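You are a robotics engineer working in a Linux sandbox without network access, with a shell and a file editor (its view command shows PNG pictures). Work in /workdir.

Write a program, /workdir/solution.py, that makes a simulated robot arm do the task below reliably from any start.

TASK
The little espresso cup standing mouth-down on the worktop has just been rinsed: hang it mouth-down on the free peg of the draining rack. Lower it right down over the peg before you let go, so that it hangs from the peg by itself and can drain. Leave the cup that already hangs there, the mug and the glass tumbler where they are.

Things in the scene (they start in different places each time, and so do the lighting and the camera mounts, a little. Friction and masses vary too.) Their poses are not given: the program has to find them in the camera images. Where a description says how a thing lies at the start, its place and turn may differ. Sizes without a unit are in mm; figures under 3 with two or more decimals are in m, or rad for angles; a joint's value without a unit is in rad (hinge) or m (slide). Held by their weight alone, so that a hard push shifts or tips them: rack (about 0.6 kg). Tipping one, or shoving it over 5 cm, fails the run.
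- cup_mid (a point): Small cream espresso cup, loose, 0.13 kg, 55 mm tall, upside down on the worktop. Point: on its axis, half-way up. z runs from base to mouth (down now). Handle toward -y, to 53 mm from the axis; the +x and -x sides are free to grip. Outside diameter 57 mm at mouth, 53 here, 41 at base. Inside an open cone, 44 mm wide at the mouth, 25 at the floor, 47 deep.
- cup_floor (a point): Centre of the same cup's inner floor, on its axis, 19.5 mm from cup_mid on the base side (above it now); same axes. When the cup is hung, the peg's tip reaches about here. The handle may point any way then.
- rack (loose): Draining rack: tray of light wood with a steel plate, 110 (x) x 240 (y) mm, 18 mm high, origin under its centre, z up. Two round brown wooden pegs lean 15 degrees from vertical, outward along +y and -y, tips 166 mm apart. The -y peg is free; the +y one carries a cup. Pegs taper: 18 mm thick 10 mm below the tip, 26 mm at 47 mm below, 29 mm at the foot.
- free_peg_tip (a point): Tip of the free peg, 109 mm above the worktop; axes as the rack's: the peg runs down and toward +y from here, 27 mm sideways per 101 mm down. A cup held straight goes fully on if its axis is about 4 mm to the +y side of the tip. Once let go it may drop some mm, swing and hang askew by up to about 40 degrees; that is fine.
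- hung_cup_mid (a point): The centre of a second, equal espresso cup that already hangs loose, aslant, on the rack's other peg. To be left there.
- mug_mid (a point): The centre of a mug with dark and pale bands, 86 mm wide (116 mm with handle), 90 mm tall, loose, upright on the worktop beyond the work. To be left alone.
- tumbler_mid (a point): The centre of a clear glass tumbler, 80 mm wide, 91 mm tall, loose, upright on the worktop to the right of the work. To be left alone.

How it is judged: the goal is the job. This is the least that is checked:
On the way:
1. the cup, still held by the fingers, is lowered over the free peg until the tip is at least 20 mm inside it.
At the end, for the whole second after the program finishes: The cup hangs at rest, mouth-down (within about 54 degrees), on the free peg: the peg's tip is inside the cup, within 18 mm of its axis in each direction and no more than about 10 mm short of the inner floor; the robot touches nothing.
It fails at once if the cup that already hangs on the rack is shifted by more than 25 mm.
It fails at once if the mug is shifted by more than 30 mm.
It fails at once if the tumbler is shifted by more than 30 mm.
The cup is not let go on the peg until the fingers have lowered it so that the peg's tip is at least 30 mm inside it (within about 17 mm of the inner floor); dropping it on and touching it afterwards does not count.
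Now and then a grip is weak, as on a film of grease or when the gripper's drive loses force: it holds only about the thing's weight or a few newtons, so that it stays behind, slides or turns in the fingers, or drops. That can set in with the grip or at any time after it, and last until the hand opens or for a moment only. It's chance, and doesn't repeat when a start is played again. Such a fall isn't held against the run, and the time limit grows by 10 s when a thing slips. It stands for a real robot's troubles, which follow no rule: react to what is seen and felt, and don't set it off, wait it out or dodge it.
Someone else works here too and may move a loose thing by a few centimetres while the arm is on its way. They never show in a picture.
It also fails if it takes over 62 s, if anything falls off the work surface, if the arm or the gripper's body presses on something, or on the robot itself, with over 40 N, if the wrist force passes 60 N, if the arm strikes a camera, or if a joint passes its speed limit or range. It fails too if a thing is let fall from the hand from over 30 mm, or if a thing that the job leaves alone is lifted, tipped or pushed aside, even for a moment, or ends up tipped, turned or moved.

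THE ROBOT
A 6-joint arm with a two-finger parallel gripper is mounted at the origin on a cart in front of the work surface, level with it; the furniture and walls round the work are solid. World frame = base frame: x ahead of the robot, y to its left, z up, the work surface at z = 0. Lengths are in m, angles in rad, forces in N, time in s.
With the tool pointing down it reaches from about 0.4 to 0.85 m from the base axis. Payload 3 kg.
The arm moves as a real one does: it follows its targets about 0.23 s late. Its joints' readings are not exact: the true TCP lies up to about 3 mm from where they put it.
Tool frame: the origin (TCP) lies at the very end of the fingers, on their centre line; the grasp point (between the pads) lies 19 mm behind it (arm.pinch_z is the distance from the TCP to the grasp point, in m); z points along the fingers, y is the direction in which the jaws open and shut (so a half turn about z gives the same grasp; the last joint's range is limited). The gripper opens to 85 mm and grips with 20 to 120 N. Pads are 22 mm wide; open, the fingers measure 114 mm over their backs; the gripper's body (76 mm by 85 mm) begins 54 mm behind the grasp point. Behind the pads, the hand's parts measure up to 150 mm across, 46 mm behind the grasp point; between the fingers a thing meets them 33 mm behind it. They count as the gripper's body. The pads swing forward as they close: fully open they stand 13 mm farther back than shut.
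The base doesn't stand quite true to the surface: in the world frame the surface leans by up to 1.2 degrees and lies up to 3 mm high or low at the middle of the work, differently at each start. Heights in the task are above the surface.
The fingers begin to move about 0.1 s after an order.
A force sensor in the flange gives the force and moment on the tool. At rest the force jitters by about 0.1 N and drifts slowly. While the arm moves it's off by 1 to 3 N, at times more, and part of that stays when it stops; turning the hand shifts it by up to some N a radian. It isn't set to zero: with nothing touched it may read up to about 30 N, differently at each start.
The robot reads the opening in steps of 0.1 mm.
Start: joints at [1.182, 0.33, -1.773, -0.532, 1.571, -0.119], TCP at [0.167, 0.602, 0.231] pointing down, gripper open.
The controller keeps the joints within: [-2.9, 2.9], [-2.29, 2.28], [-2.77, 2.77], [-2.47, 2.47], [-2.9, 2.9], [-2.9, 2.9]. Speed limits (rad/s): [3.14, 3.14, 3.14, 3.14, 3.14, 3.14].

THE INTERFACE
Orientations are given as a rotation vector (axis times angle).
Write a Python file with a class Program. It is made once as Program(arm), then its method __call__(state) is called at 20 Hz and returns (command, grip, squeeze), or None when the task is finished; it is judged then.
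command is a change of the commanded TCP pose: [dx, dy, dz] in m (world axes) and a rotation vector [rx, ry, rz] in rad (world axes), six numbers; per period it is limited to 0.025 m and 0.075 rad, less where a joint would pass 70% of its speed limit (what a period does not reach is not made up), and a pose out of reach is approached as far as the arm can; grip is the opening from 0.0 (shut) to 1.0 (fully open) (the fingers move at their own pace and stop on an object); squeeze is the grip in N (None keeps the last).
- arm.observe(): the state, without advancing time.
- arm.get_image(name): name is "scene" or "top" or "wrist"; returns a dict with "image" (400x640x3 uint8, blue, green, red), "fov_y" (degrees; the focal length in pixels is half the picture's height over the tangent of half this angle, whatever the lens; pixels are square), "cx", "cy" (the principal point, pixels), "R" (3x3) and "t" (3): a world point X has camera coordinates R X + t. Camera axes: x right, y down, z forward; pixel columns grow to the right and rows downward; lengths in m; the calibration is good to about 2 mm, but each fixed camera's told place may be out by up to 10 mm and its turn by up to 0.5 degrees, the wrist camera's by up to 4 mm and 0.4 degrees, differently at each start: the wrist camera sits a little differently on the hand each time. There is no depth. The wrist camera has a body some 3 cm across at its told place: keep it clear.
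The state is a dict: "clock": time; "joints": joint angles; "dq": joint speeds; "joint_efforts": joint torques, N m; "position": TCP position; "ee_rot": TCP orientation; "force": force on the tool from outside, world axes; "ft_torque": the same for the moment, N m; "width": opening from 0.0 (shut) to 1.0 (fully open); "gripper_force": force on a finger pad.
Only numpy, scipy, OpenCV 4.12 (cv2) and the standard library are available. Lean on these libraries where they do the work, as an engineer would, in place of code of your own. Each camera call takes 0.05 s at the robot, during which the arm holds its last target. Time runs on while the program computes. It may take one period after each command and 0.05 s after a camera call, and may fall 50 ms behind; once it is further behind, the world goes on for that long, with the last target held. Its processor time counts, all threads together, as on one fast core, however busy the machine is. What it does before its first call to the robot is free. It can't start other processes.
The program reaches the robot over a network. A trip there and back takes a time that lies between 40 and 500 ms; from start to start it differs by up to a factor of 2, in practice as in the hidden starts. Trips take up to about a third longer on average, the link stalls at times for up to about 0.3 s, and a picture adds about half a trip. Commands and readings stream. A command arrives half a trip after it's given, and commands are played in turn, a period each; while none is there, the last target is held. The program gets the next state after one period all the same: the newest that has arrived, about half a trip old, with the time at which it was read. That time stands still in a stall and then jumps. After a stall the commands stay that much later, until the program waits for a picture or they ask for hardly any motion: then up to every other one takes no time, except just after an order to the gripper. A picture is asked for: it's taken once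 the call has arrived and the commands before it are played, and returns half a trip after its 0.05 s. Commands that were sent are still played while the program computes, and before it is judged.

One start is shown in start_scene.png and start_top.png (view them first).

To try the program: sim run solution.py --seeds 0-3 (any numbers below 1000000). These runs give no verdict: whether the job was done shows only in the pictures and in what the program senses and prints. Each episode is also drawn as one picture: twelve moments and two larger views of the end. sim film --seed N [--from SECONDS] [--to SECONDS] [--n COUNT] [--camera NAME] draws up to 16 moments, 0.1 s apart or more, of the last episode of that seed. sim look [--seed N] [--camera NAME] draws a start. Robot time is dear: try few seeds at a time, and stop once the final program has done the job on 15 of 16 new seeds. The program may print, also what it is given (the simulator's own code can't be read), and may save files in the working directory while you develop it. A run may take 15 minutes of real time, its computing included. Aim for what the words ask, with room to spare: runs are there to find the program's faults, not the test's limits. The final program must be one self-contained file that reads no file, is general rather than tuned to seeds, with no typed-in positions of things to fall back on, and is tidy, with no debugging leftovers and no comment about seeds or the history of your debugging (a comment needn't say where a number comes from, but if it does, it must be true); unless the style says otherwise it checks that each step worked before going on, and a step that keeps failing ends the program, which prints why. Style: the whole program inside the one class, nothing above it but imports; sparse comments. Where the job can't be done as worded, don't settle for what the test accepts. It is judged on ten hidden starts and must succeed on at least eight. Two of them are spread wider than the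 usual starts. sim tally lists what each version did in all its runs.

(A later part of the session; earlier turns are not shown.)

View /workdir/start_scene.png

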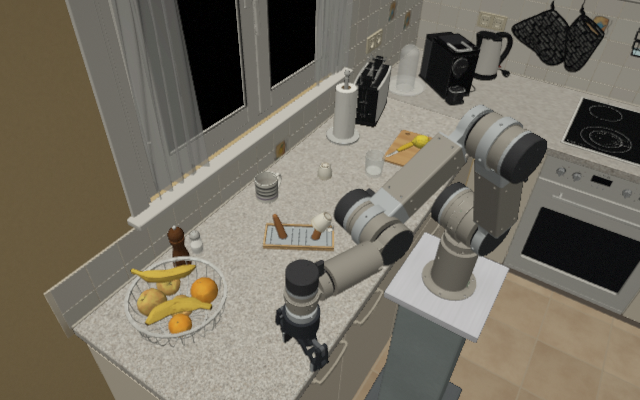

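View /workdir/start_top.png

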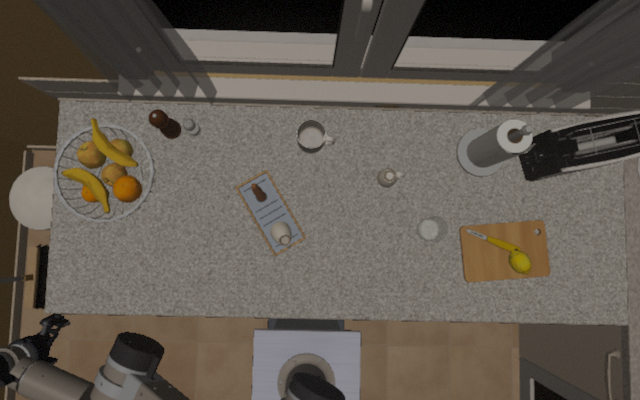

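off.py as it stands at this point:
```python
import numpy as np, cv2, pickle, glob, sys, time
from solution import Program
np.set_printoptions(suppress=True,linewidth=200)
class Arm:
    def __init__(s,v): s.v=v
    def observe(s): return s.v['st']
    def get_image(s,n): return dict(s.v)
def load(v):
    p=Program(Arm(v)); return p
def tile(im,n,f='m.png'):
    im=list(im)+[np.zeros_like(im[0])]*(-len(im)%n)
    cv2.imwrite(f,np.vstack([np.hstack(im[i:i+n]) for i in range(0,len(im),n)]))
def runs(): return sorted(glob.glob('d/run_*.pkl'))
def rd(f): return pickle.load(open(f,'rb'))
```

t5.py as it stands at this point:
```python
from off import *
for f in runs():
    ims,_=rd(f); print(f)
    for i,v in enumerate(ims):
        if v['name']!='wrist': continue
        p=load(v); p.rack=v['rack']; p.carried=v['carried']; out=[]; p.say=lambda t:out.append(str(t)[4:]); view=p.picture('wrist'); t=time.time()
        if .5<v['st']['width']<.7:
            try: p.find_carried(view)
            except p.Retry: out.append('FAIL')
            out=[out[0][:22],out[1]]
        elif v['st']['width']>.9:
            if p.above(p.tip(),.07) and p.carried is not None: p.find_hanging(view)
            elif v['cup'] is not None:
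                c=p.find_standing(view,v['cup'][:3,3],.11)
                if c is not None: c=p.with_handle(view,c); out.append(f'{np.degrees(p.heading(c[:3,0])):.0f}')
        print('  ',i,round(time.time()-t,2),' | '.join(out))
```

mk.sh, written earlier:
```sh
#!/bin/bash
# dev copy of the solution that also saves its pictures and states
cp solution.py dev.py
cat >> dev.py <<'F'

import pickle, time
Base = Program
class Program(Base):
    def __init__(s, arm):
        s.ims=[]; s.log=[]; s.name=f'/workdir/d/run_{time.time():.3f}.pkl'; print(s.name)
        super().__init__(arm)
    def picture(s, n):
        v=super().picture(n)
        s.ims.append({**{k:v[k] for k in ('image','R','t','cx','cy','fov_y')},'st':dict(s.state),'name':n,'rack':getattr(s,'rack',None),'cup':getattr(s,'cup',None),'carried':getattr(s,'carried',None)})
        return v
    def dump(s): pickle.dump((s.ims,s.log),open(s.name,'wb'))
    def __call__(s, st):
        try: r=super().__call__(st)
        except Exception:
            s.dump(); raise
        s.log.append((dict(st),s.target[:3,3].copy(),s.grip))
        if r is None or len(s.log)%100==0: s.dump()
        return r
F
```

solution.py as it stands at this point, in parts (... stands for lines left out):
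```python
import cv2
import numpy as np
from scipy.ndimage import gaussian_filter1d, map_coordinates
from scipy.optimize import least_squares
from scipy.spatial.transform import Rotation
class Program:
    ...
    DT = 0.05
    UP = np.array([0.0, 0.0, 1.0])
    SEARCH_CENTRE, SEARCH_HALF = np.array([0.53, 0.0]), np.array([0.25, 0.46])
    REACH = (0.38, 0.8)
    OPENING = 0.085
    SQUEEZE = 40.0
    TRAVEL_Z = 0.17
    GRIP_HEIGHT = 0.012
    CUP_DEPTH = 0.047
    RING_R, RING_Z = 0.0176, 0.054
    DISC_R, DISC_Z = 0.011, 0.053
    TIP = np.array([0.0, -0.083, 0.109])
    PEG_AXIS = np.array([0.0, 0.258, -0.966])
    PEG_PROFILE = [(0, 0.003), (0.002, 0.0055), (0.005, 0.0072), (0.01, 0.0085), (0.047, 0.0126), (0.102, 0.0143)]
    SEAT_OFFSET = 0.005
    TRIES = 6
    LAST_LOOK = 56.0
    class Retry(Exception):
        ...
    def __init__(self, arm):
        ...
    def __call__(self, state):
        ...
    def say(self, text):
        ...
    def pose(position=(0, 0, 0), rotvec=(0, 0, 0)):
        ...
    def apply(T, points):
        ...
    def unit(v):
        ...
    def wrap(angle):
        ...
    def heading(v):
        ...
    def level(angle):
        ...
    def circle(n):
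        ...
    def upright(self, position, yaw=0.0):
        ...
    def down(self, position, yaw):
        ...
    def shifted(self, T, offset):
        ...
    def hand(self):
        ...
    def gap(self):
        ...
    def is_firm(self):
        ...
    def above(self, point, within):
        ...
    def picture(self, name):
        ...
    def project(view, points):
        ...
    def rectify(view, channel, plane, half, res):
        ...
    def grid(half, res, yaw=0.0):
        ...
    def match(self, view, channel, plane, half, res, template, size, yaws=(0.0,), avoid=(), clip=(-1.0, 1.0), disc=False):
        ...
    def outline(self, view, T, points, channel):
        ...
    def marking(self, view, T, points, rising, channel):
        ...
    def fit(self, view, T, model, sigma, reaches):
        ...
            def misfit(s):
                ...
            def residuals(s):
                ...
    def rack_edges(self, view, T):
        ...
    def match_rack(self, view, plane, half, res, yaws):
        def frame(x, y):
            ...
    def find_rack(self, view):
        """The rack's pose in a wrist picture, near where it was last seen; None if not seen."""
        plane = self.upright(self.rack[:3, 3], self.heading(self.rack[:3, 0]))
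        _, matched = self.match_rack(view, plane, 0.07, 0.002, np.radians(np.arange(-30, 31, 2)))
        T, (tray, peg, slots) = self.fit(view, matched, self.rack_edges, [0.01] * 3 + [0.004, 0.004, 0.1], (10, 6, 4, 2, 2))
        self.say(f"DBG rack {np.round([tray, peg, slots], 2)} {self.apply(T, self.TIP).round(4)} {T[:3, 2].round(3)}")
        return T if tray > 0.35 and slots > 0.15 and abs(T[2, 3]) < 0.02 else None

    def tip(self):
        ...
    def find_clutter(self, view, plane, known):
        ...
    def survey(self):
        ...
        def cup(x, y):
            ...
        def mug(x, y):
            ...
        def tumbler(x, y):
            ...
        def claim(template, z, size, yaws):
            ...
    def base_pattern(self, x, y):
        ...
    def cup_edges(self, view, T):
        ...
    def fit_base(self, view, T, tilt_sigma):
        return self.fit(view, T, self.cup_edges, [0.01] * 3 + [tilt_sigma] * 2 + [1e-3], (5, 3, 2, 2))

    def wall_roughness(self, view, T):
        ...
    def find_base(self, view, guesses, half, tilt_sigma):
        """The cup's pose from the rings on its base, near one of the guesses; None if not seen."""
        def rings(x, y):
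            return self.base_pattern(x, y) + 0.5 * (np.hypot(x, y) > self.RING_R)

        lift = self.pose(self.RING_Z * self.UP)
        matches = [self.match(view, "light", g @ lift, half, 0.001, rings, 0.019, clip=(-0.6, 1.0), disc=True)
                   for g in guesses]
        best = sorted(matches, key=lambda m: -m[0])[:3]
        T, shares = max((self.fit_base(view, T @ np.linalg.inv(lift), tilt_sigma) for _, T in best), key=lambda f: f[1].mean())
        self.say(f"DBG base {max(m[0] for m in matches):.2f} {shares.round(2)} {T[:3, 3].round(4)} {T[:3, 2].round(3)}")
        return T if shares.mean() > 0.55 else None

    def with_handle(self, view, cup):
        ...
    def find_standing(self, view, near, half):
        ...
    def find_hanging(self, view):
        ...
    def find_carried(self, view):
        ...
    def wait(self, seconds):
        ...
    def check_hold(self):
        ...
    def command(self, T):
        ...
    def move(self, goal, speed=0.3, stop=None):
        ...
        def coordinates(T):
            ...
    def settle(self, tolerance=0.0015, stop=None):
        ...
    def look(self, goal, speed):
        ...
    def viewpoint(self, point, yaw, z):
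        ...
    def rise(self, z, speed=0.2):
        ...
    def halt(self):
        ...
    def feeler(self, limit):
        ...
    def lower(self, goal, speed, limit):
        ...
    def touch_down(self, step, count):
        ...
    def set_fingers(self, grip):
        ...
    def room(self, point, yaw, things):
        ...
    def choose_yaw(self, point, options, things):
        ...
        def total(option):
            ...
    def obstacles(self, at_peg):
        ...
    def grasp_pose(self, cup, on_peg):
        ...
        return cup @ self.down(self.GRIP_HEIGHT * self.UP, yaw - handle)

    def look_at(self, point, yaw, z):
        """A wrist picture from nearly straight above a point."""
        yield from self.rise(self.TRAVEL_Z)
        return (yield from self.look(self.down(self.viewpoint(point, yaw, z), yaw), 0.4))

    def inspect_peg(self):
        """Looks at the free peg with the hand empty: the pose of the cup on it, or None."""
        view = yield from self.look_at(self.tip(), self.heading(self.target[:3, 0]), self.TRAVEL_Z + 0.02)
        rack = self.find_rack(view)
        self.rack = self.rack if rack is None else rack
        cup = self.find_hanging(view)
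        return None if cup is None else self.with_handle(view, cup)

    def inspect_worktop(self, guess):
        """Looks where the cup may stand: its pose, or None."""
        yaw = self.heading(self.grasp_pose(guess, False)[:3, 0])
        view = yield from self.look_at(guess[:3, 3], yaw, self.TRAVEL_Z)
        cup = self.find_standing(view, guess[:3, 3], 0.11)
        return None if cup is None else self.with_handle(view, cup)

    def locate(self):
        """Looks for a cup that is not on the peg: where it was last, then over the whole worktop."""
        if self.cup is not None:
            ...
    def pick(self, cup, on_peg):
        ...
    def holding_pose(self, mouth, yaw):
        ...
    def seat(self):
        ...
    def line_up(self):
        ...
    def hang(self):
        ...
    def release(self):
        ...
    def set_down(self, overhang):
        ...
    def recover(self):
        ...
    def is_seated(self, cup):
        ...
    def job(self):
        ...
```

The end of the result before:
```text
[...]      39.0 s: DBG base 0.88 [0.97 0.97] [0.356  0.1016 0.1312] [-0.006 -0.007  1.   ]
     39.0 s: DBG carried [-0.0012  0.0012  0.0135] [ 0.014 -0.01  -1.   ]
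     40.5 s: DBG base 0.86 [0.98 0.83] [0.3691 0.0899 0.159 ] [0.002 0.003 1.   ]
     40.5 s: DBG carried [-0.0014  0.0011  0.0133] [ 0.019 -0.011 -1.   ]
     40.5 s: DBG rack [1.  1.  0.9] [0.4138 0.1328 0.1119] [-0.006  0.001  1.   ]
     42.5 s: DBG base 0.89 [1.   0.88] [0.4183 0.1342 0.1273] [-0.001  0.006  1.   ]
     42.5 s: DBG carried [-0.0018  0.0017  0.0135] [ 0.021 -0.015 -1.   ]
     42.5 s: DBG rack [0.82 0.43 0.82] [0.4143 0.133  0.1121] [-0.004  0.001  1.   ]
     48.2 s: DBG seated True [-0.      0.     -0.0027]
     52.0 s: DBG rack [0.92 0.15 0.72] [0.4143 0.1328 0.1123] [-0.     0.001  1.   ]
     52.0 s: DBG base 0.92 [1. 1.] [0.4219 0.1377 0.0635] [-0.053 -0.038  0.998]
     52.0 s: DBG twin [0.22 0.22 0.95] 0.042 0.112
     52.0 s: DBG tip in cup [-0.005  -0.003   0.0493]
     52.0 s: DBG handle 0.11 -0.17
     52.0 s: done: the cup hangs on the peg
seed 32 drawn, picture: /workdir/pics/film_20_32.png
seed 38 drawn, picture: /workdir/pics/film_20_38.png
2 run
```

```bash
cd /workdir; cat > t6.py <<'E'
from off import *
ims,_=rd('d/run_1799222352.471.pkl'); out=[]
for i,v in enumerate(ims):
    if 38<v['st']['clock']<47 or 57<v['st']['clock']<58:
        p=load(v); p.rack=v['rack']; view=p.picture('wrist'); print(i,v['st']['clock'],abs(v['st']['dq']).max())
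        im=cv2.resize(v['image'],None,fx=1.5,fy=1.5)
        def draw(T,model,col):
            for pts,n,c in model(view,T):
                for q in p.project(view,p.apply(T,pts)): cv2.circle(im,tuple(((q+.5)*1.5-.5).round().astype(int)),0,col)
        r=p.find_rack(view); draw(r,p.rack_edges,(0,255,0))
        f=p.fit_base
        def fb(*a):
            T,s=f(*a); print('   ',a[1][:3,2].round(2),T[:3,2].round(2),s.round(2),p.apply(T,(0,0,.054)).round(4)); return T,s
        p.fit_base=fb
        c=p.find_hanging(view)
        if c is not None: draw(c,p.cup_edges,(0,0,255))
        out.append(im)
tile(out,2)
E
python3 t6.py
```

View /workdir/m.png

```text
10 38.7583 0.00599823579248564
 38.8 s: DBG rack [0.93 0.02 0.74] [0.6376 0.0661 0.1115] [-0.002  0.003  1.   ]
    [-0.26  0.15  0.96] [-0.35 -0.02  0.94] [0.92 0.73] [0.6334 0.0705 0.127 ]
    [0. 0. 1.] [0.16 0.18 0.97] [0.93 0.75] [0.6341 0.0708 0.127 ]
    [0.   0.3  0.96] [0.16 0.21 0.96] [0.92 0.72] [0.6341 0.071  0.1275]
 38.8 s: DBG base 0.92 [0.93 0.75] [0.6256 0.0609 0.0746] [0.158 0.183 0.97 ]
    [-0.35 -0.02  0.94] [-0.36 -0.03  0.93] [0.9  0.73] [0.6333 0.0706 0.1277]
 38.8 s: DBG twin [-0.36 -0.03  0.93] 0.062 0.108
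 38.8 s: DBG tip in cup [ 0.0062 -0.0012  0.0385]
11 43.0833 0.0017962845961926339
 43.1 s: DBG rack [0.73 0.15 0.71] [0.6333 0.0665 0.112 ] [-0.001  0.008  1.   ]
    [0. 0. 1.] [ 0.07 -0.08  0.99] [1. 1.] [0.6294 0.0705 0.1174]
    [0.26 0.15 0.96] [ 0.07 -0.08  0.99] [0.98 1.  ] [0.6293 0.0705 0.1173]
    [ 0.26 -0.15  0.96] [ 0.06 -0.08  0.99] [1.   0.97] [0.6294 0.0705 0.1174]
 43.1 s: DBG base 0.91 [1. 1.] [0.6258 0.075  0.0637] [ 0.066 -0.083  0.994]
    [0.91 0.12 0.41] [0.9  0.11 0.42] [0.98 0.97] [0.6306 0.0708 0.1164]
 43.1 s: DBG twin [0.9  0.11 0.42] 0.035 0.067
 43.1 s: DBG tip in cup [ 0.0086 -0.0049  0.0491]
12 46.0 0.006798046851683105
 46.0 s: DBG rack [0.88 0.09 0.72] [0.6324 0.066  0.1112] [-0.005  0.011  1.   ]
    [0.26 0.15 0.96] [ 0.3  -0.01  0.95] [1. 1.] [0.63   0.07   0.1166]
    [ 0.26 -0.15  0.96] [ 0.3  -0.04  0.95] [0.97 1.  ] [0.63   0.07   0.1165]
    [0. 0. 1.] [ 0.05 -0.06  1.  ] [1. 1.] [0.6297 0.07   0.1167]
 46.0 s: DBG base 0.92 [1. 1.] [0.6139 0.0705 0.0651] [ 0.298 -0.009  0.955]
    [ 0.05 -0.08  1.  ] [ 0.05 -0.07  1.  ] [1. 1.] [0.6297 0.0699 0.1169]
 46.0 s: DBG twin [ 0.05 -0.07  1.  ] 0.149 0.063
 46.0 s: DBG tip in cup [-0.0083  0.004   0.0494]
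15 57.7583 0.0045234021603544235
 57.8 s: DBG rack [0.49 0.   0.36] [0.6777 0.0063 0.1113] [-0.003  0.004  1.   ]
    [-0.26  0.15  0.96] [-0.01  0.03  1.  ] [0.85 0.63] [0.6364 0.0692 0.1794]
    [-0.33  0.46  0.83] [-0.01  0.03  1.  ] [0.73 0.62] [0.6368 0.0688 0.1787]
    [-0.54  0.17  0.83] [-0.01  0.02  1.  ] [0.88 0.7 ] [0.6362 0.0694 0.1798]
 57.8 s: DBG base 0.42 [0.88 0.7 ] [0.6366 0.0681 0.1258] [-0.007  0.024  1.   ]
    [-0.56  0.78  0.27] [-0.56  0.75  0.36] [0.47 0.5 ] [0.6333 0.0727 0.1846]
 57.8 s: DBG twin [-0.56  0.75  0.36] 0.017 0.220
 57.8 s: DBG tip in cup [ 0.0006 -0.0006 -0.0141]
```

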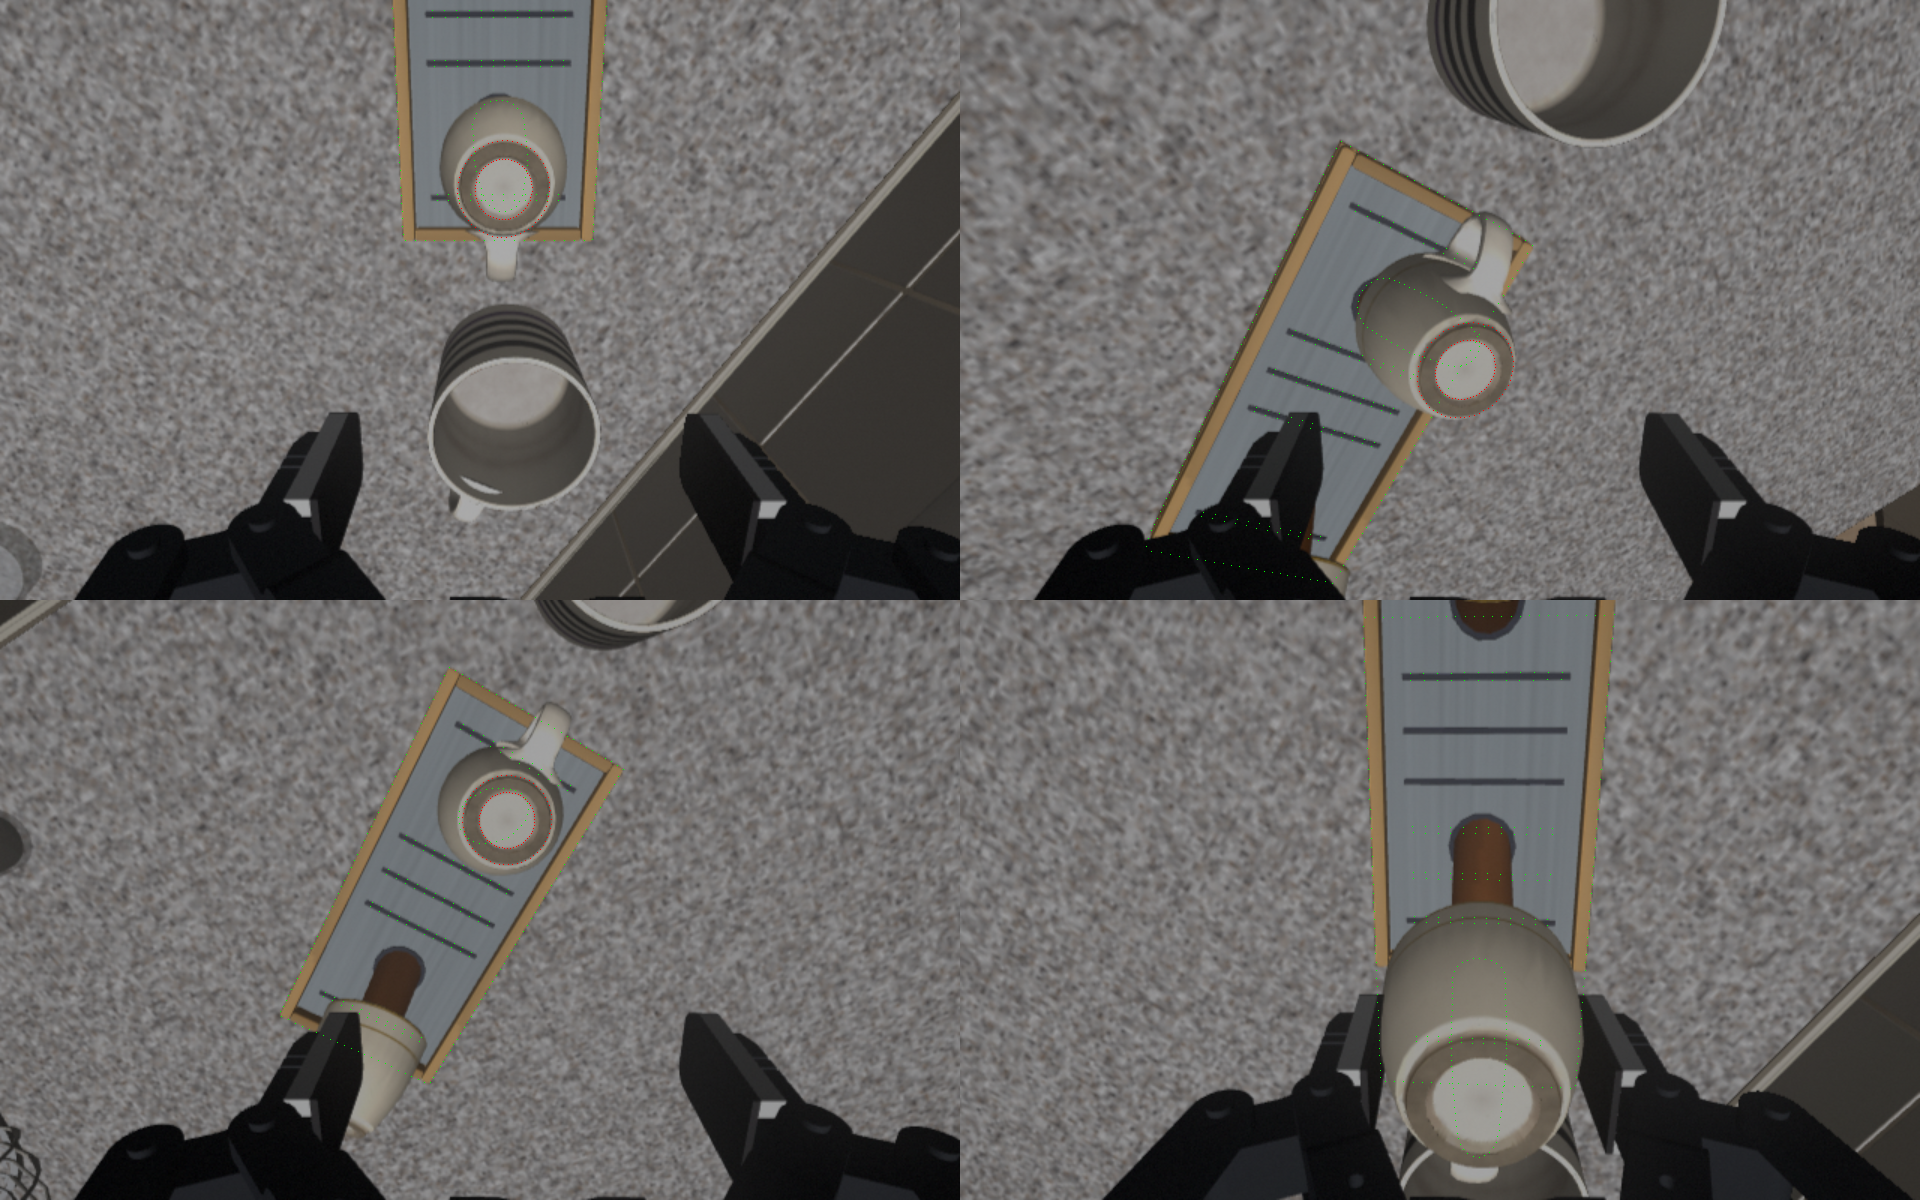

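```bash
cd /workdir; cat > t7.py <<'E'
from off import *
ims,_=rd('d/run_1799222352.471.pkl'); out=[]
for i in (6,10,12):
    v=ims[i]; p=load(v); p.rack=v['rack']; view=p.picture('wrist'); c=p.find_hanging(view); print(v['st']['position'])
    u=p.project(view,p.apply(c,(0,0,.054))).round().astype(int)-40
    im=cv2.resize(v['image'][u[1]:u[1]+80,u[0]:u[0]+80],None,fx=8,fy=8,interpolation=cv2.INTER_NEAREST)
    for pts,n,_ in p.cup_edges(view,c):
        for q in p.project(view,p.apply(c,pts)): cv2.circle(im,tuple(((q-u+.5)*8).round().astype(int)),2,(0,0,255),-1)
    out.append(im)
tile(out,3)
E
python3 t7.py
```

View /workdir/m.png

```text
 21.4 s: DBG base 0.91 [1. 1.] [0.6313 0.0762 0.0635] [ 0.07  -0.143  0.987]
 21.4 s: DBG twin [-0.25  0.32  0.91] 0.027 0.085
 21.4 s: DBG tip in cup [ 0.0033 -0.0026  0.0488]
[0.66514386 0.02519299 0.19076124]
 38.8 s: DBG base 0.92 [0.93 0.75] [0.6256 0.0609 0.0746] [0.158 0.183 0.97 ]
 38.8 s: DBG twin [-0.36 -0.03  0.93] 0.062 0.108
 38.8 s: DBG tip in cup [ 0.0062 -0.0012  0.0385]
[0.66517858 0.02539429 0.19076531]
 46.0 s: DBG base 0.92 [1. 1.] [0.6139 0.0705 0.0651] [ 0.298 -0.009  0.955]
 46.0 s: DBG twin [ 0.05 -0.07  1.  ] 0.149 0.063
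 46.0 s: DBG tip in cup [-0.0083  0.004   0.0494]
[0.59346073 0.08979648 0.19071321]
```

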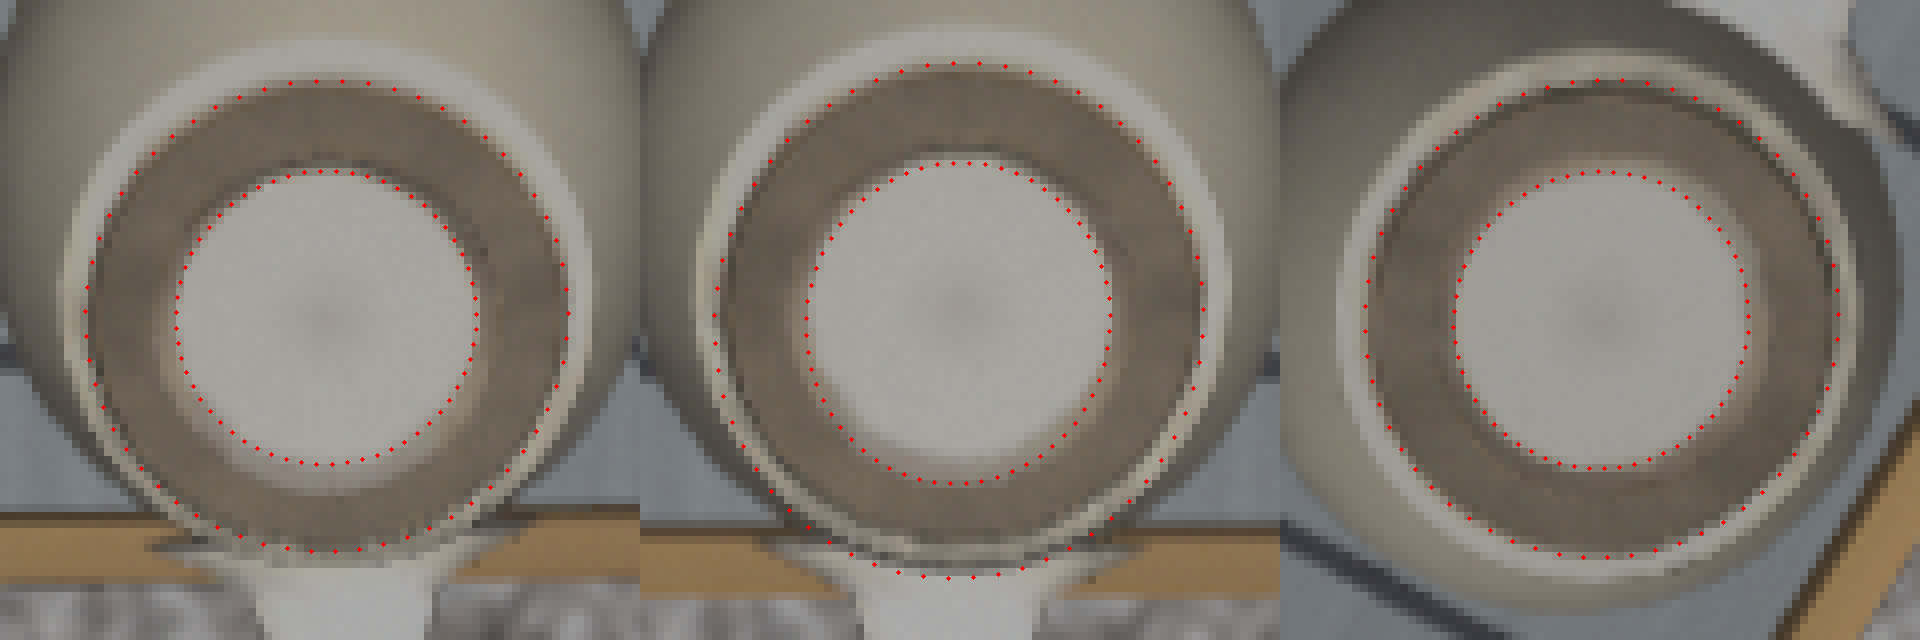

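```bash
cd /workdir; python3 - <<'E'
s=open('solution.py').read()
def rep(a,b):
    global s
    assert s.count(a)==1,a
    s=s.replace(a,b)
rep('''        return self.fit(view, T, self.cup_edges, [0.01] * 3 + [tilt_sigma] * 2 + [1e-3], (5, 3, 2, 2))
''','''        sigma = [0.01] * 3 + [tilt_sigma] * 2 + [1e-3]
        return max((self.fit(view, T, self.cup_edges, sigma, reaches) for reaches in ((2, 2, 2), (4, 3, 2, 2))),
                   key=lambda f: f[1].sum())
''')
rep("key=lambda m: -m[0])[:3]","key=lambda m: -m[0])[:2]")
a=s.index("        T, (tray, peg, slots)"); b=s.index("    def tip(")
s=s[:a]+'''        sigma = [0.01] * 3 + [0.004, 0.004, 0.1]
        seen = []
        for start in (self.rack, matched):
            T, shares = self.fit(view, start, self.rack_edges, sigma, (10, 6, 4, 2, 2))
            # Less evidence is needed that the rack is still in place than that it has been moved.
            unmoved = np.linalg.norm(self.apply(T, self.TIP) - self.tip()) < 0.003
            seen.append((shares.sum() + 0.5 * unmoved, T))
            self.say(f"DBG rack {shares.round(2)} {self.apply(T, self.TIP).round(4)} {T[:3, 2].round(3)}")
        quality, T = max(seen, key=lambda f: f[0])
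        return T if quality > 1.3 and abs(T[2, 3]) < 0.02 else None

'''+s[b:]
a=s.index("    def inspect_peg"); b=s.index("    def inspect_worktop")
s=s[:a]+'''    def inspect_peg(self):
        """Looks at the free peg with the hand empty, once more if in doubt: the cup on it, or None."""
        yaw = self.heading(self.target[:3, 0])
        for point, z in ((self.tip() + 0.04 * self.level(yaw), self.TRAVEL_Z), (self.tip(), self.TRAVEL_Z + 0.02)):
            view = yield from self.look_at(point, yaw, z)
            rack = self.find_rack(view)
            self.rack = self.rack if rack is None else rack
            cup = self.find_hanging(view)
            if cup is not None and self.is_seated(cup):
                break
        return None if cup is None else self.with_handle(view, cup)

'''+s[b:]
open('solution.py','w').write(s)
E
python3 t6.py | grep DBG; python3 t5.py > o.txt; grep -c . o.txt; grep FAIL o.txt; grep -o 'base [0-9.]* \[[^]]*\]' o.txt | tr -d '[]' | awk '{print ($3+$4)/2}' | sort -n | head -14 | paste -s; grep -o 'tip in cup.*' o.txt | awk '{print $NF}' | paste -s
cat > t8.py <<'E'
# rack re-finding when the remembered pose is wrong by a few cm
from off import *
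rng=np.random.default_rng(0)
for f in runs():
    for i,v in enumerate(rd(f)[0]):
        if v['name']!='wrist' or not .5<v['st']['width']<.7 or v['st']['position'][2]<.12: continue
        p=load(v); p.say=lambda t:0; p.rack=v['rack']
        if not p.above(p.tip(),.1): continue
        view=p.picture('wrist'); t=time.time(); T=p.find_rack(view); t=time.time()-t
        if T is None: print(f,i,'none'); continue
        o=[]
        for k in range(4):
            a=rng.uniform(0,7); p.rack=T@p.upright(p.level(a)*rng.uniform(.015,.05),rng.uniform(-.2,.2)); U=p.find_rack(view)
            o.append(None if U is None else round(1e3*float(np.linalg.norm(p.apply(U-T,p.TIP))),1))
        print(f[-11:],i,round(v['st']['position'][2],2),round(t,2),o)
E
python3 t8.py
```

```text
 38.8 s: DBG rack [0.95 0.02 0.72] [0.6373 0.0669 0.1117] [-0.005  0.01   1.   ]
 38.8 s: DBG rack [0.93 0.02 0.74] [0.6376 0.0661 0.1115] [-0.002  0.003  1.   ]
 38.8 s: DBG base 0.92 [1. 1.] [0.6467 0.0564 0.0666] [-0.234  0.272  0.933]
 38.8 s: DBG twin [ 0.05 -0.11  0.99] 0.092 0.031
 38.8 s: DBG tip in cup [-0.0038  0.0045  0.0486]
 43.1 s: DBG rack [0.74 0.15 0.72] [0.6332 0.067  0.1125] [-0.002  0.014  1.   ]
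 43.1 s: DBG rack [0.73 0.15 0.71] [0.6333 0.0665 0.112 ] [-0.001  0.008  1.   ]
 43.1 s: DBG base 0.91 [1.   0.98] [0.6259 0.075  0.0636] [ 0.065 -0.082  0.995]
 43.1 s: DBG twin [0.9  0.12 0.42] 0.036 0.067
 43.1 s: DBG tip in cup [ 0.0087 -0.0048  0.0492]
 46.0 s: DBG rack [0.88 0.12 0.72] [0.6322 0.066  0.1113] [-0.006  0.011  1.   ]
 46.0 s: DBG rack [0.88 0.09 0.72] [0.6324 0.066  0.1112] [-0.005  0.011  1.   ]
 46.0 s: DBG base 0.92 [1. 1.] [0.6139 0.0704 0.065 ] [ 0.298 -0.007  0.955]
 46.0 s: DBG twin [ 0.05 -0.07  1.  ] 0.146 0.067
 46.0 s: DBG tip in cup [-0.0083  0.0039  0.0495]
 57.8 s: DBG rack [0.82 0.42 0.84] [0.6374 0.0674 0.1115] [-0.007  0.015  1.   ]
 57.8 s: DBG rack [0.49 0.   0.36] [0.6777 0.0063 0.1113] [-0.003  0.004  1.   ]
 57.8 s: DBG base 0.42 [0.85 0.65] [0.6368 0.0677 0.1254] [-0.007  0.027  1.   ]
 57.8 s: DBG twin [-0.49  0.76  0.43] 0.015 0.222
 57.8 s: DBG tip in cup [ 0.0003 -0.0002 -0.0137]
164
0	0.22	0.25	0.26	0.28	0.715	0.815	0.84	0.84	0.86	0.865	0.875	0.88	0.88
]	0.0498]	0.0488]	0.0487]	0.0492]	0.0487]	0.0493]	0.0492]	0.0498]	0.0498]	0.0498]	0.0495]	0.0497]	0.0496]	]	0.0495]	0.0498]	0.0487]	0.0488]	0.0496]	0.0486]	0.0492]	0.0495]	]	0.0491]	0.0496]	]
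272.142.pkl 4 0.17 0.17 [0.0, 0.0, 0.0, 0.0]
272.142.pkl 5 0.14 0.14 [0.0, 0.0, 0.1, 0.1]
272.744.pkl 4 0.17 0.19 [0.0, 0.0, 0.0, 0.0]
272.744.pkl 5 0.14 0.18 [None, None, None, None]
388.547.pkl 4 0.17 0.17 [0.0, 0.1, 0.0, 0.0]
388.547.pkl 5 0.14 0.17 [None, None, None, None]
388.676.pkl 4 0.17 0.15 [0.0, 0.0, 0.0, 0.0]
388.676.pkl 5 0.14 0.15 [0.7, 0.7, 0.7, 0.7]
388.682.pkl 4 0.17 0.15 [0.0, 0.0, 0.0, 0.0]
388.682.pkl 5 0.14 0.15 [0.5, 0.5, 0.5, 0.4]
388.709.pkl 4 0.17 0.14 [0.0, 0.0, 0.0, 0.0]
388.709.pkl 5 0.14 0.14 [0.3, 0.3, 0.3, 0.3]
461.777.pkl 8 0.17 0.15 [0.0, 0.0, 0.0, 0.0]
461.777.pkl 9 0.15 0.16 [0.5, 0.5, 0.5, 0.5]
465.091.pkl 4 0.17 0.19 [0.1, 0.2, 0.1, 0.1]
465.091.pkl 5 0.14 0.16 [None, None, None, None]
991.966.pkl 3 0.17 0.16 [0.0, 0.1, 0.0, 0.0]
991.966.pkl 4 0.17 0.16 [0.0, 0.0, 0.0, 0.0]
992.003.pkl 3 0.17 0.16 [0.0, 0.0, 0.0, 0.0]
992.003.pkl 4 0.14 0.16 [0.0, 0.0, 0.0, 0.0]
992.003.pkl 5 0.14 0.15 [1.0, 1.0, 1.0, 1.0]
992.003.pkl 8 0.17 0.14 [0.0, 0.0, 0.0, 0.0]
992.003.pkl 9 0.14 0.15 [0.9, 0.9, 0.9, 0.9]
992.003.pkl 10 0.14 0.15 [0.0, 0.0, 0.0, 0.0]
992.712.pkl 3 0.17 0.15 [0.0, 0.0, 0.0, 0.0]
992.712.pkl 4 0.14 0.15 [0.9, 0.9, 0.9, 0.9]
993.112.pkl 7 0.17 0.13 [0.0, 0.0, 0.0, 0.0]
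993.112.pkl 8 0.14 0.15 [0.0, 0.0, 0.0, 0.0]
352.471.pkl 3 0.17 0.18 [0.0, 0.4, 0.0, 0.0]
352.471.pkl 4 0.14 0.14 [0.9, 0.9, 0.9, 0.9]
352.471.pkl 8 0.17 0.17 [0.2, 0.2, 0.2, 0.2]
352.471.pkl 9 0.14 0.16 [0.1, 0.0, 0.0, 0.0]
352.471.pkl 14 0.17 0.15 [0.3, 0.3, 0.3, 0.3]
352.471.pkl 15 0.14 0.17 [1.0, 1.0, 0.1, 1.0]
352.471.pkl 16 0.14 0.17 [0.0, 0.0, 0.0, 0.0]
352.471.pkl 17 0.14 0.14 [0.8, 25.0, 0.8, 23.9]
352.555.pkl 3 0.17 0.16 [0.0, 0.0, 0.0, 0.0]
352.555.pkl 4 0.14 0.15 [0.3, 0.3, 0.3, 0.3]
352.555.pkl 7 0.17 0.13 [0.0, 0.0, 0.0, 0.0]
352.555.pkl 8 0.14 0.17 [0.3, 0.3, 0.3, 0.3]
352.555.pkl 9 0.14 0.15 [0.0, 0.0, 0.0, 0.0]
352.555.pkl 10 0.14 0.18 [None, 0.4, 0.3, 0.4]
352.555.pkl 11 0.14 0.15 [0.0, 0.0, 0.0, 0.0]
352.555.pkl 12 0.14 0.16 [0.0, 0.0, 0.0, 0.0]
352.555.pkl 13 0.17 0.16 [0.0, 0.0, 0.0, 0.0]
352.555.pkl 14 0.14 0.17 [0.0, 0.0, 0.1, None]
```

```bash
cd /workdir; python3 - <<'E'
s=open('solution.py').read()
def rep(a,b):
    global s
    assert s.count(a)==1,a
    s=s.replace(a,b)
a=s.index("        sigma = [0.01] * 3 + [0.004"); b=s.index("    def tip(")
s=s[:a]+'''
        def rate(start):
            T, shares = self.fit(view, start, self.rack_edges, [0.01] * 3 + [0.004, 0.004, 0.1], (10, 6, 4, 2, 2))
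            # Less evidence is needed that the rack is still in place than that it has been moved.
            unmoved = np.linalg.norm(self.apply(T, self.TIP) - self.tip()) < 0.003
            return shares.sum() + 0.5 * unmoved, T

        best = max(rate(self.rack), rate(matched), key=lambda f: f[0])
        one_slot_off = [rate(best[1] @ self.pose((0, y, 0))) for y in (-0.024, 0.024)]
        quality, T = max([best] + one_slot_off, key=lambda f: f[0])
        self.say(f"DBG rack {quality:.2f} {self.apply(T, self.TIP).round(4)}")
        return T if quality > 1.3 and abs(T[2, 3]) < 0.02 else None

'''+s[b:]
open('solution.py','w').write(s)
E
python3 t8.py | awk '{$1=$2=$3=$4="";print}' | paste - - - -; ./mk.sh; echo "0.5,2.6" > when.txt; sim run drop.py --seeds 24,37,9 | grep -v 'DBG \(mug\|tumb\|twin\)'
```

```text
    [0.0, 0.0, 0.0, 0.0]	    [0.0, 0.0, 0.1, 0.1]	    [0.0, 0.0, 0.0, 0.0]	    [None, None, None, None]
    [0.0, 0.1, 0.0, 0.0]	    [None, None, None, None]	    [0.0, 0.0, 0.0, 0.0]	    [0.7, 0.7, 0.7, 0.7]
    [0.0, 0.0, 0.0, 0.0]	    [0.5, 0.5, 0.5, 0.4]	    [0.0, 0.0, 0.0, 0.0]	    [0.3, 0.3, 0.3, 0.3]
    [0.0, 0.0, 0.0, 0.0]	    [0.5, 0.5, 0.5, 0.5]	    [0.1, 0.2, 0.1, 0.1]	    [None, None, None, None]
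    [0.0, 0.1, 0.0, 0.0]	    [0.0, 0.0, 0.0, 0.0]	    [0.0, 0.0, 0.0, 0.0]	    [0.0, 0.0, 0.0, 0.0]
    [1.0, 1.0, 1.0, 1.0]	    [0.0, 0.0, 0.0, 0.0]	    [0.9, 0.9, 0.9, 0.9]	    [0.0, 0.0, 0.0, 0.0]
    [0.0, 0.0, 0.0, 0.0]	    [0.9, 0.9, 0.9, 0.9]	    [0.0, 0.0, 0.0, 0.0]	    [0.0, 0.0, 0.0, 0.0]
    [0.0, 0.4, 0.0, 0.0]	    [0.9, 0.9, 0.9, 0.9]	    [0.2, 0.2, 0.2, 0.2]	    [0.1, 0.0, 0.0, 0.0]
    [0.3, 0.3, 0.3, 0.3]	    [1.0, 1.0, 0.1, 1.0]	    [0.0, 0.0, 0.0, 0.0]	    [0.8, 0.3, 0.8, 0.3]
    [0.0, 0.0, 0.0, 0.0]	    [0.3, 0.3, 0.3, 0.3]	    [0.0, 0.0, 0.0, 0.0]	    [0.3, 0.3, 0.3, 0.3]
    [0.0, 0.0, 0.0, 0.0]	    [None, 0.4, 0.3, 0.4]	    [0.0, 0.0, 0.0, 0.0]	    [0.0, 0.0, 0.0, 0.0]
    [0.0, 0.0, 0.0, 0.0]	    [0.0, 0.0, 0.1, None]		
seed 24: ran (37.39 s, 1.27 s of it while the program computed)
  peaks (forces smoothed over 0.04 s; joint_speed as a share of its limit): {'wrist_N': 12.38, 'joint_speed': 0.41}; upsets: ['cup was moved 35 mm at 2.5 s']
  printed:
    /workdir/d/run_1799222770.916.pkl
      0.2 s: DBG cup 0.62 [ 0.42  -0.048]
      0.2 s: DBG cup 0.28 [ 0.353 -0.018]
      3.8 s: DBG base 0.90 [1. 1.] [ 0.3976 -0.0766 -0.0057] [-0. -0.  1.]
      3.8 s: DBG handle 0.13 -0.19
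      4.3 s: DBG room 0.109 skew 180
      6.1 s: DBG base 0.90 [1. 1.] [ 0.3974 -0.0767 -0.0058] [-0. -0.  1.]
    TEST DROP 1.3 10.0083 [ 0.398 -0.077  0.133] [0.432 0.109 0.109]
     10.3 s: the cup slipped in the fingers
     15.2 s: DBG base 0.92 [0.97 1.  ] [ 0.4482 -0.0941 -0.005 ] [-0.  0.  1.]
     15.2 s: DBG handle 0.18 -0.23
     16.3 s: DBG room 0.134 skew 180
     18.0 s: DBG base 0.89 [0.98 1.  ] [ 0.4484 -0.0976 -0.0053] [-0. -0.  1.]
     24.8 s: DBG base 0.86 [0.97 0.9 ] [0.4321 0.1603 0.1571] [-0.027 -0.024  0.999]
     24.8 s: DBG carried [-0.0013 -0.0023  0.0135] [ 0.024  0.029 -0.999]
     24.8 s: DBG rack 2.31 [0.4427 0.0921 0.1105]
     26.7 s: DBG base 0.84 [0.95 0.85] [0.4429 0.0991 0.1265] [-0.007 -0.001  1.   ]
     26.7 s: DBG carried [-0.0023 -0.0024  0.0132] [ 0.025  0.036 -0.999]
     26.7 s: DBG rack 1.41 [0.4435 0.0937 0.1097]
     32.5 s: DBG seated True [ 0.0003  0.0005 -0.0028]
     35.7 s: DBG rack 2.29 [0.4428 0.0924 0.1105]
     35.7 s: DBG base 0.90 [1. 1.] [0.4422 0.0948 0.061 ] [0.028 0.049 0.998]
     35.7 s: DBG tip in cup [-0.0008 -0.0047  0.0493]
     35.7 s: DBG handle -0.11 -0.56
     35.7 s: done: the cup hangs on the peg
seed 37: ran (59.68 s, 0.72 s of it while the program computed)
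  peaks (forces smoothed over 0.04 s; joint_speed as a share of its limit): {'wrist_N': 38.05, 'joint_speed': 0.42}
  printed:
    /workdir/d/run_1799222771.421.pkl
      0.2 s: DBG cup 0.55 [ 0.545 -0.352]
      0.2 s: DBG cup 0.32 [ 0.542 -0.268]
      4.6 s: DBG base 0.93 [1. 1.] [ 0.5372 -0.3545  0.0029] [-0. -0.  1.]
      4.6 s: DBG handle 0.13 -0.23
      5.2 s: DBG room -0.002 skew 140
      8.0 s: DBG base 0.93 [1. 1.] [ 0.5387 -0.3535  0.0006] [0.    0.001 1.   ]
    TEST DROP 0.6 13.0583 [ 0.54  -0.354  0.031] [0.52  0.27  0.109]
     13.4 s: the cup slipped in the fingers
     18.4 s: DBG base 0.94 [1. 1.] [ 0.5219 -0.3719  0.0033] [0. 0. 1.]
     18.4 s: DBG handle 0.19 -0.17
     19.6 s: DBG room -0.036 skew 140
     23.2 s: the hand met something above the cup
     26.1 s: DBG base 0.93 [1. 1.] [ 0.5215 -0.372   0.0029] [0. 0. 1.]
     26.1 s: DBG handle 0.14 -0.20
     26.5 s: DBG room -0.036 skew 140
     30.0 s: the hand met something above the cup
     33.0 s: DBG base 0.94 [1. 1.] [ 0.5215 -0.3719  0.0027] [ 0. -0.  1.]
     33.0 s: DBG handle 0.15 -0.20
     33.4 s: DBG room -0.036 skew 140
     36.9 s: the hand met something above the cup
     39.7 s: DBG base 0.94 [1. 1.] [ 0.5215 -0.3719  0.003 ] [ 0. -0.  1.]
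     39.7 s: DBG handle 0.14 -0.20
     40.1 s: DBG room -0.036 skew 140
     43.7 s: the hand met something above the cup
     46.6 s: DBG base 0.94 [1. 1.] [ 0.5215 -0.3719  0.0028] [-0. -0.  1.]
     46.6 s: DBG handle 0.14 -0.21
     48.0 s: DBG room -0.015 skew -140
     51.0 s: DBG base 0.91 [1. 1.] [ 0.521  -0.3719  0.0014] [-0.  0.  1.]
     55.5 s: the cup slipped in the fingers
     58.2 s: giving up after 6 failed steps
seed 9: ran (42.27 s, 1.16 s of it while the program computed)
  peaks (forces smoothed over 0.04 s; joint_speed as a share of its limit): {'wrist_N': 9.45, 'joint_speed': 0.42}; upsets: ['cup was moved 22 mm at 2.8 s']
  printed:
    /workdir/d/run_1799222771.499.pkl
      0.2 s: DBG cup 0.56 [ 0.538 -0.065]
      0.2 s: DBG cup 0.36 [ 0.61  -0.052]
      3.8 s: DBG base 0.95 [1. 1.] [ 5.126e-01 -8.490e-02  1.000e-04] [-0. -0.  1.]
      3.8 s: DBG handle 0.18 -0.20
      6.5 s: DBG room 0.157 skew 180
      8.3 s: DBG base 0.93 [1.   0.98] [ 0.5105 -0.0796 -0.0008] [0. 0. 1.]
    TEST DROP 2.3 13.1667 [ 0.541 -0.05   0.172] [0.67  0.282 0.109]
     13.6 s: the cup slipped in the fingers
     18.1 s: DBG base 0.93 [1. 1.] [ 0.5259 -0.0289  0.0007] [ 0. -0.  1.]
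     18.1 s: DBG handle 0.20 -0.06
     20.2 s: DBG room 0.121 skew -0
     21.9 s: DBG base 0.91 [1. 1.] [ 0.5278 -0.0332 -0.0017] [-0.     0.001  1.   ]
     29.8 s: DBG base 0.86 [0.95 0.68] [0.7187 0.2768 0.1587] [ 0.017 -0.035  0.999]
     29.8 s: DBG carried [0.0015 0.0035 0.0122] [-0.023 -0.033 -0.999]
     29.8 s: DBG rack 2.82 [0.6609 0.2802 0.1075]
     31.7 s: DBG base 0.87 [1.   0.55] [0.6582 0.2803 0.1227] [-0.043  0.006  0.999]
     31.7 s: DBG carried [-0.0013  0.004   0.0125] [ 0.022 -0.034 -0.999]
     31.7 s: DBG rack 2.46 [0.6603 0.2805 0.1073]
     37.2 s: DBG seated True [ 0.0001  0.0001 -0.0026]
     40.7 s: DBG rack 2.26 [0.6592 0.2792 0.1075]
     40.7 s: DBG base 0.93 [1. 1.] [0.6561 0.2767 0.058 ] [-0.063  0.077  0.995]
     40.7 s: DBG tip in cup [ 0.0062 -0.0014  0.0493]
     40.7 s: DBG handle 0.19 -0.21
     40.7 s: done: the cup hangs on the peg
seed 9 drawn, picture: /workdir/pics/film_23_9.png
seed 24 drawn, picture: /workdir/pics/film_23_24.png
seed 37 drawn, picture: /workdir/pics/film_23_37.png
3 run
```

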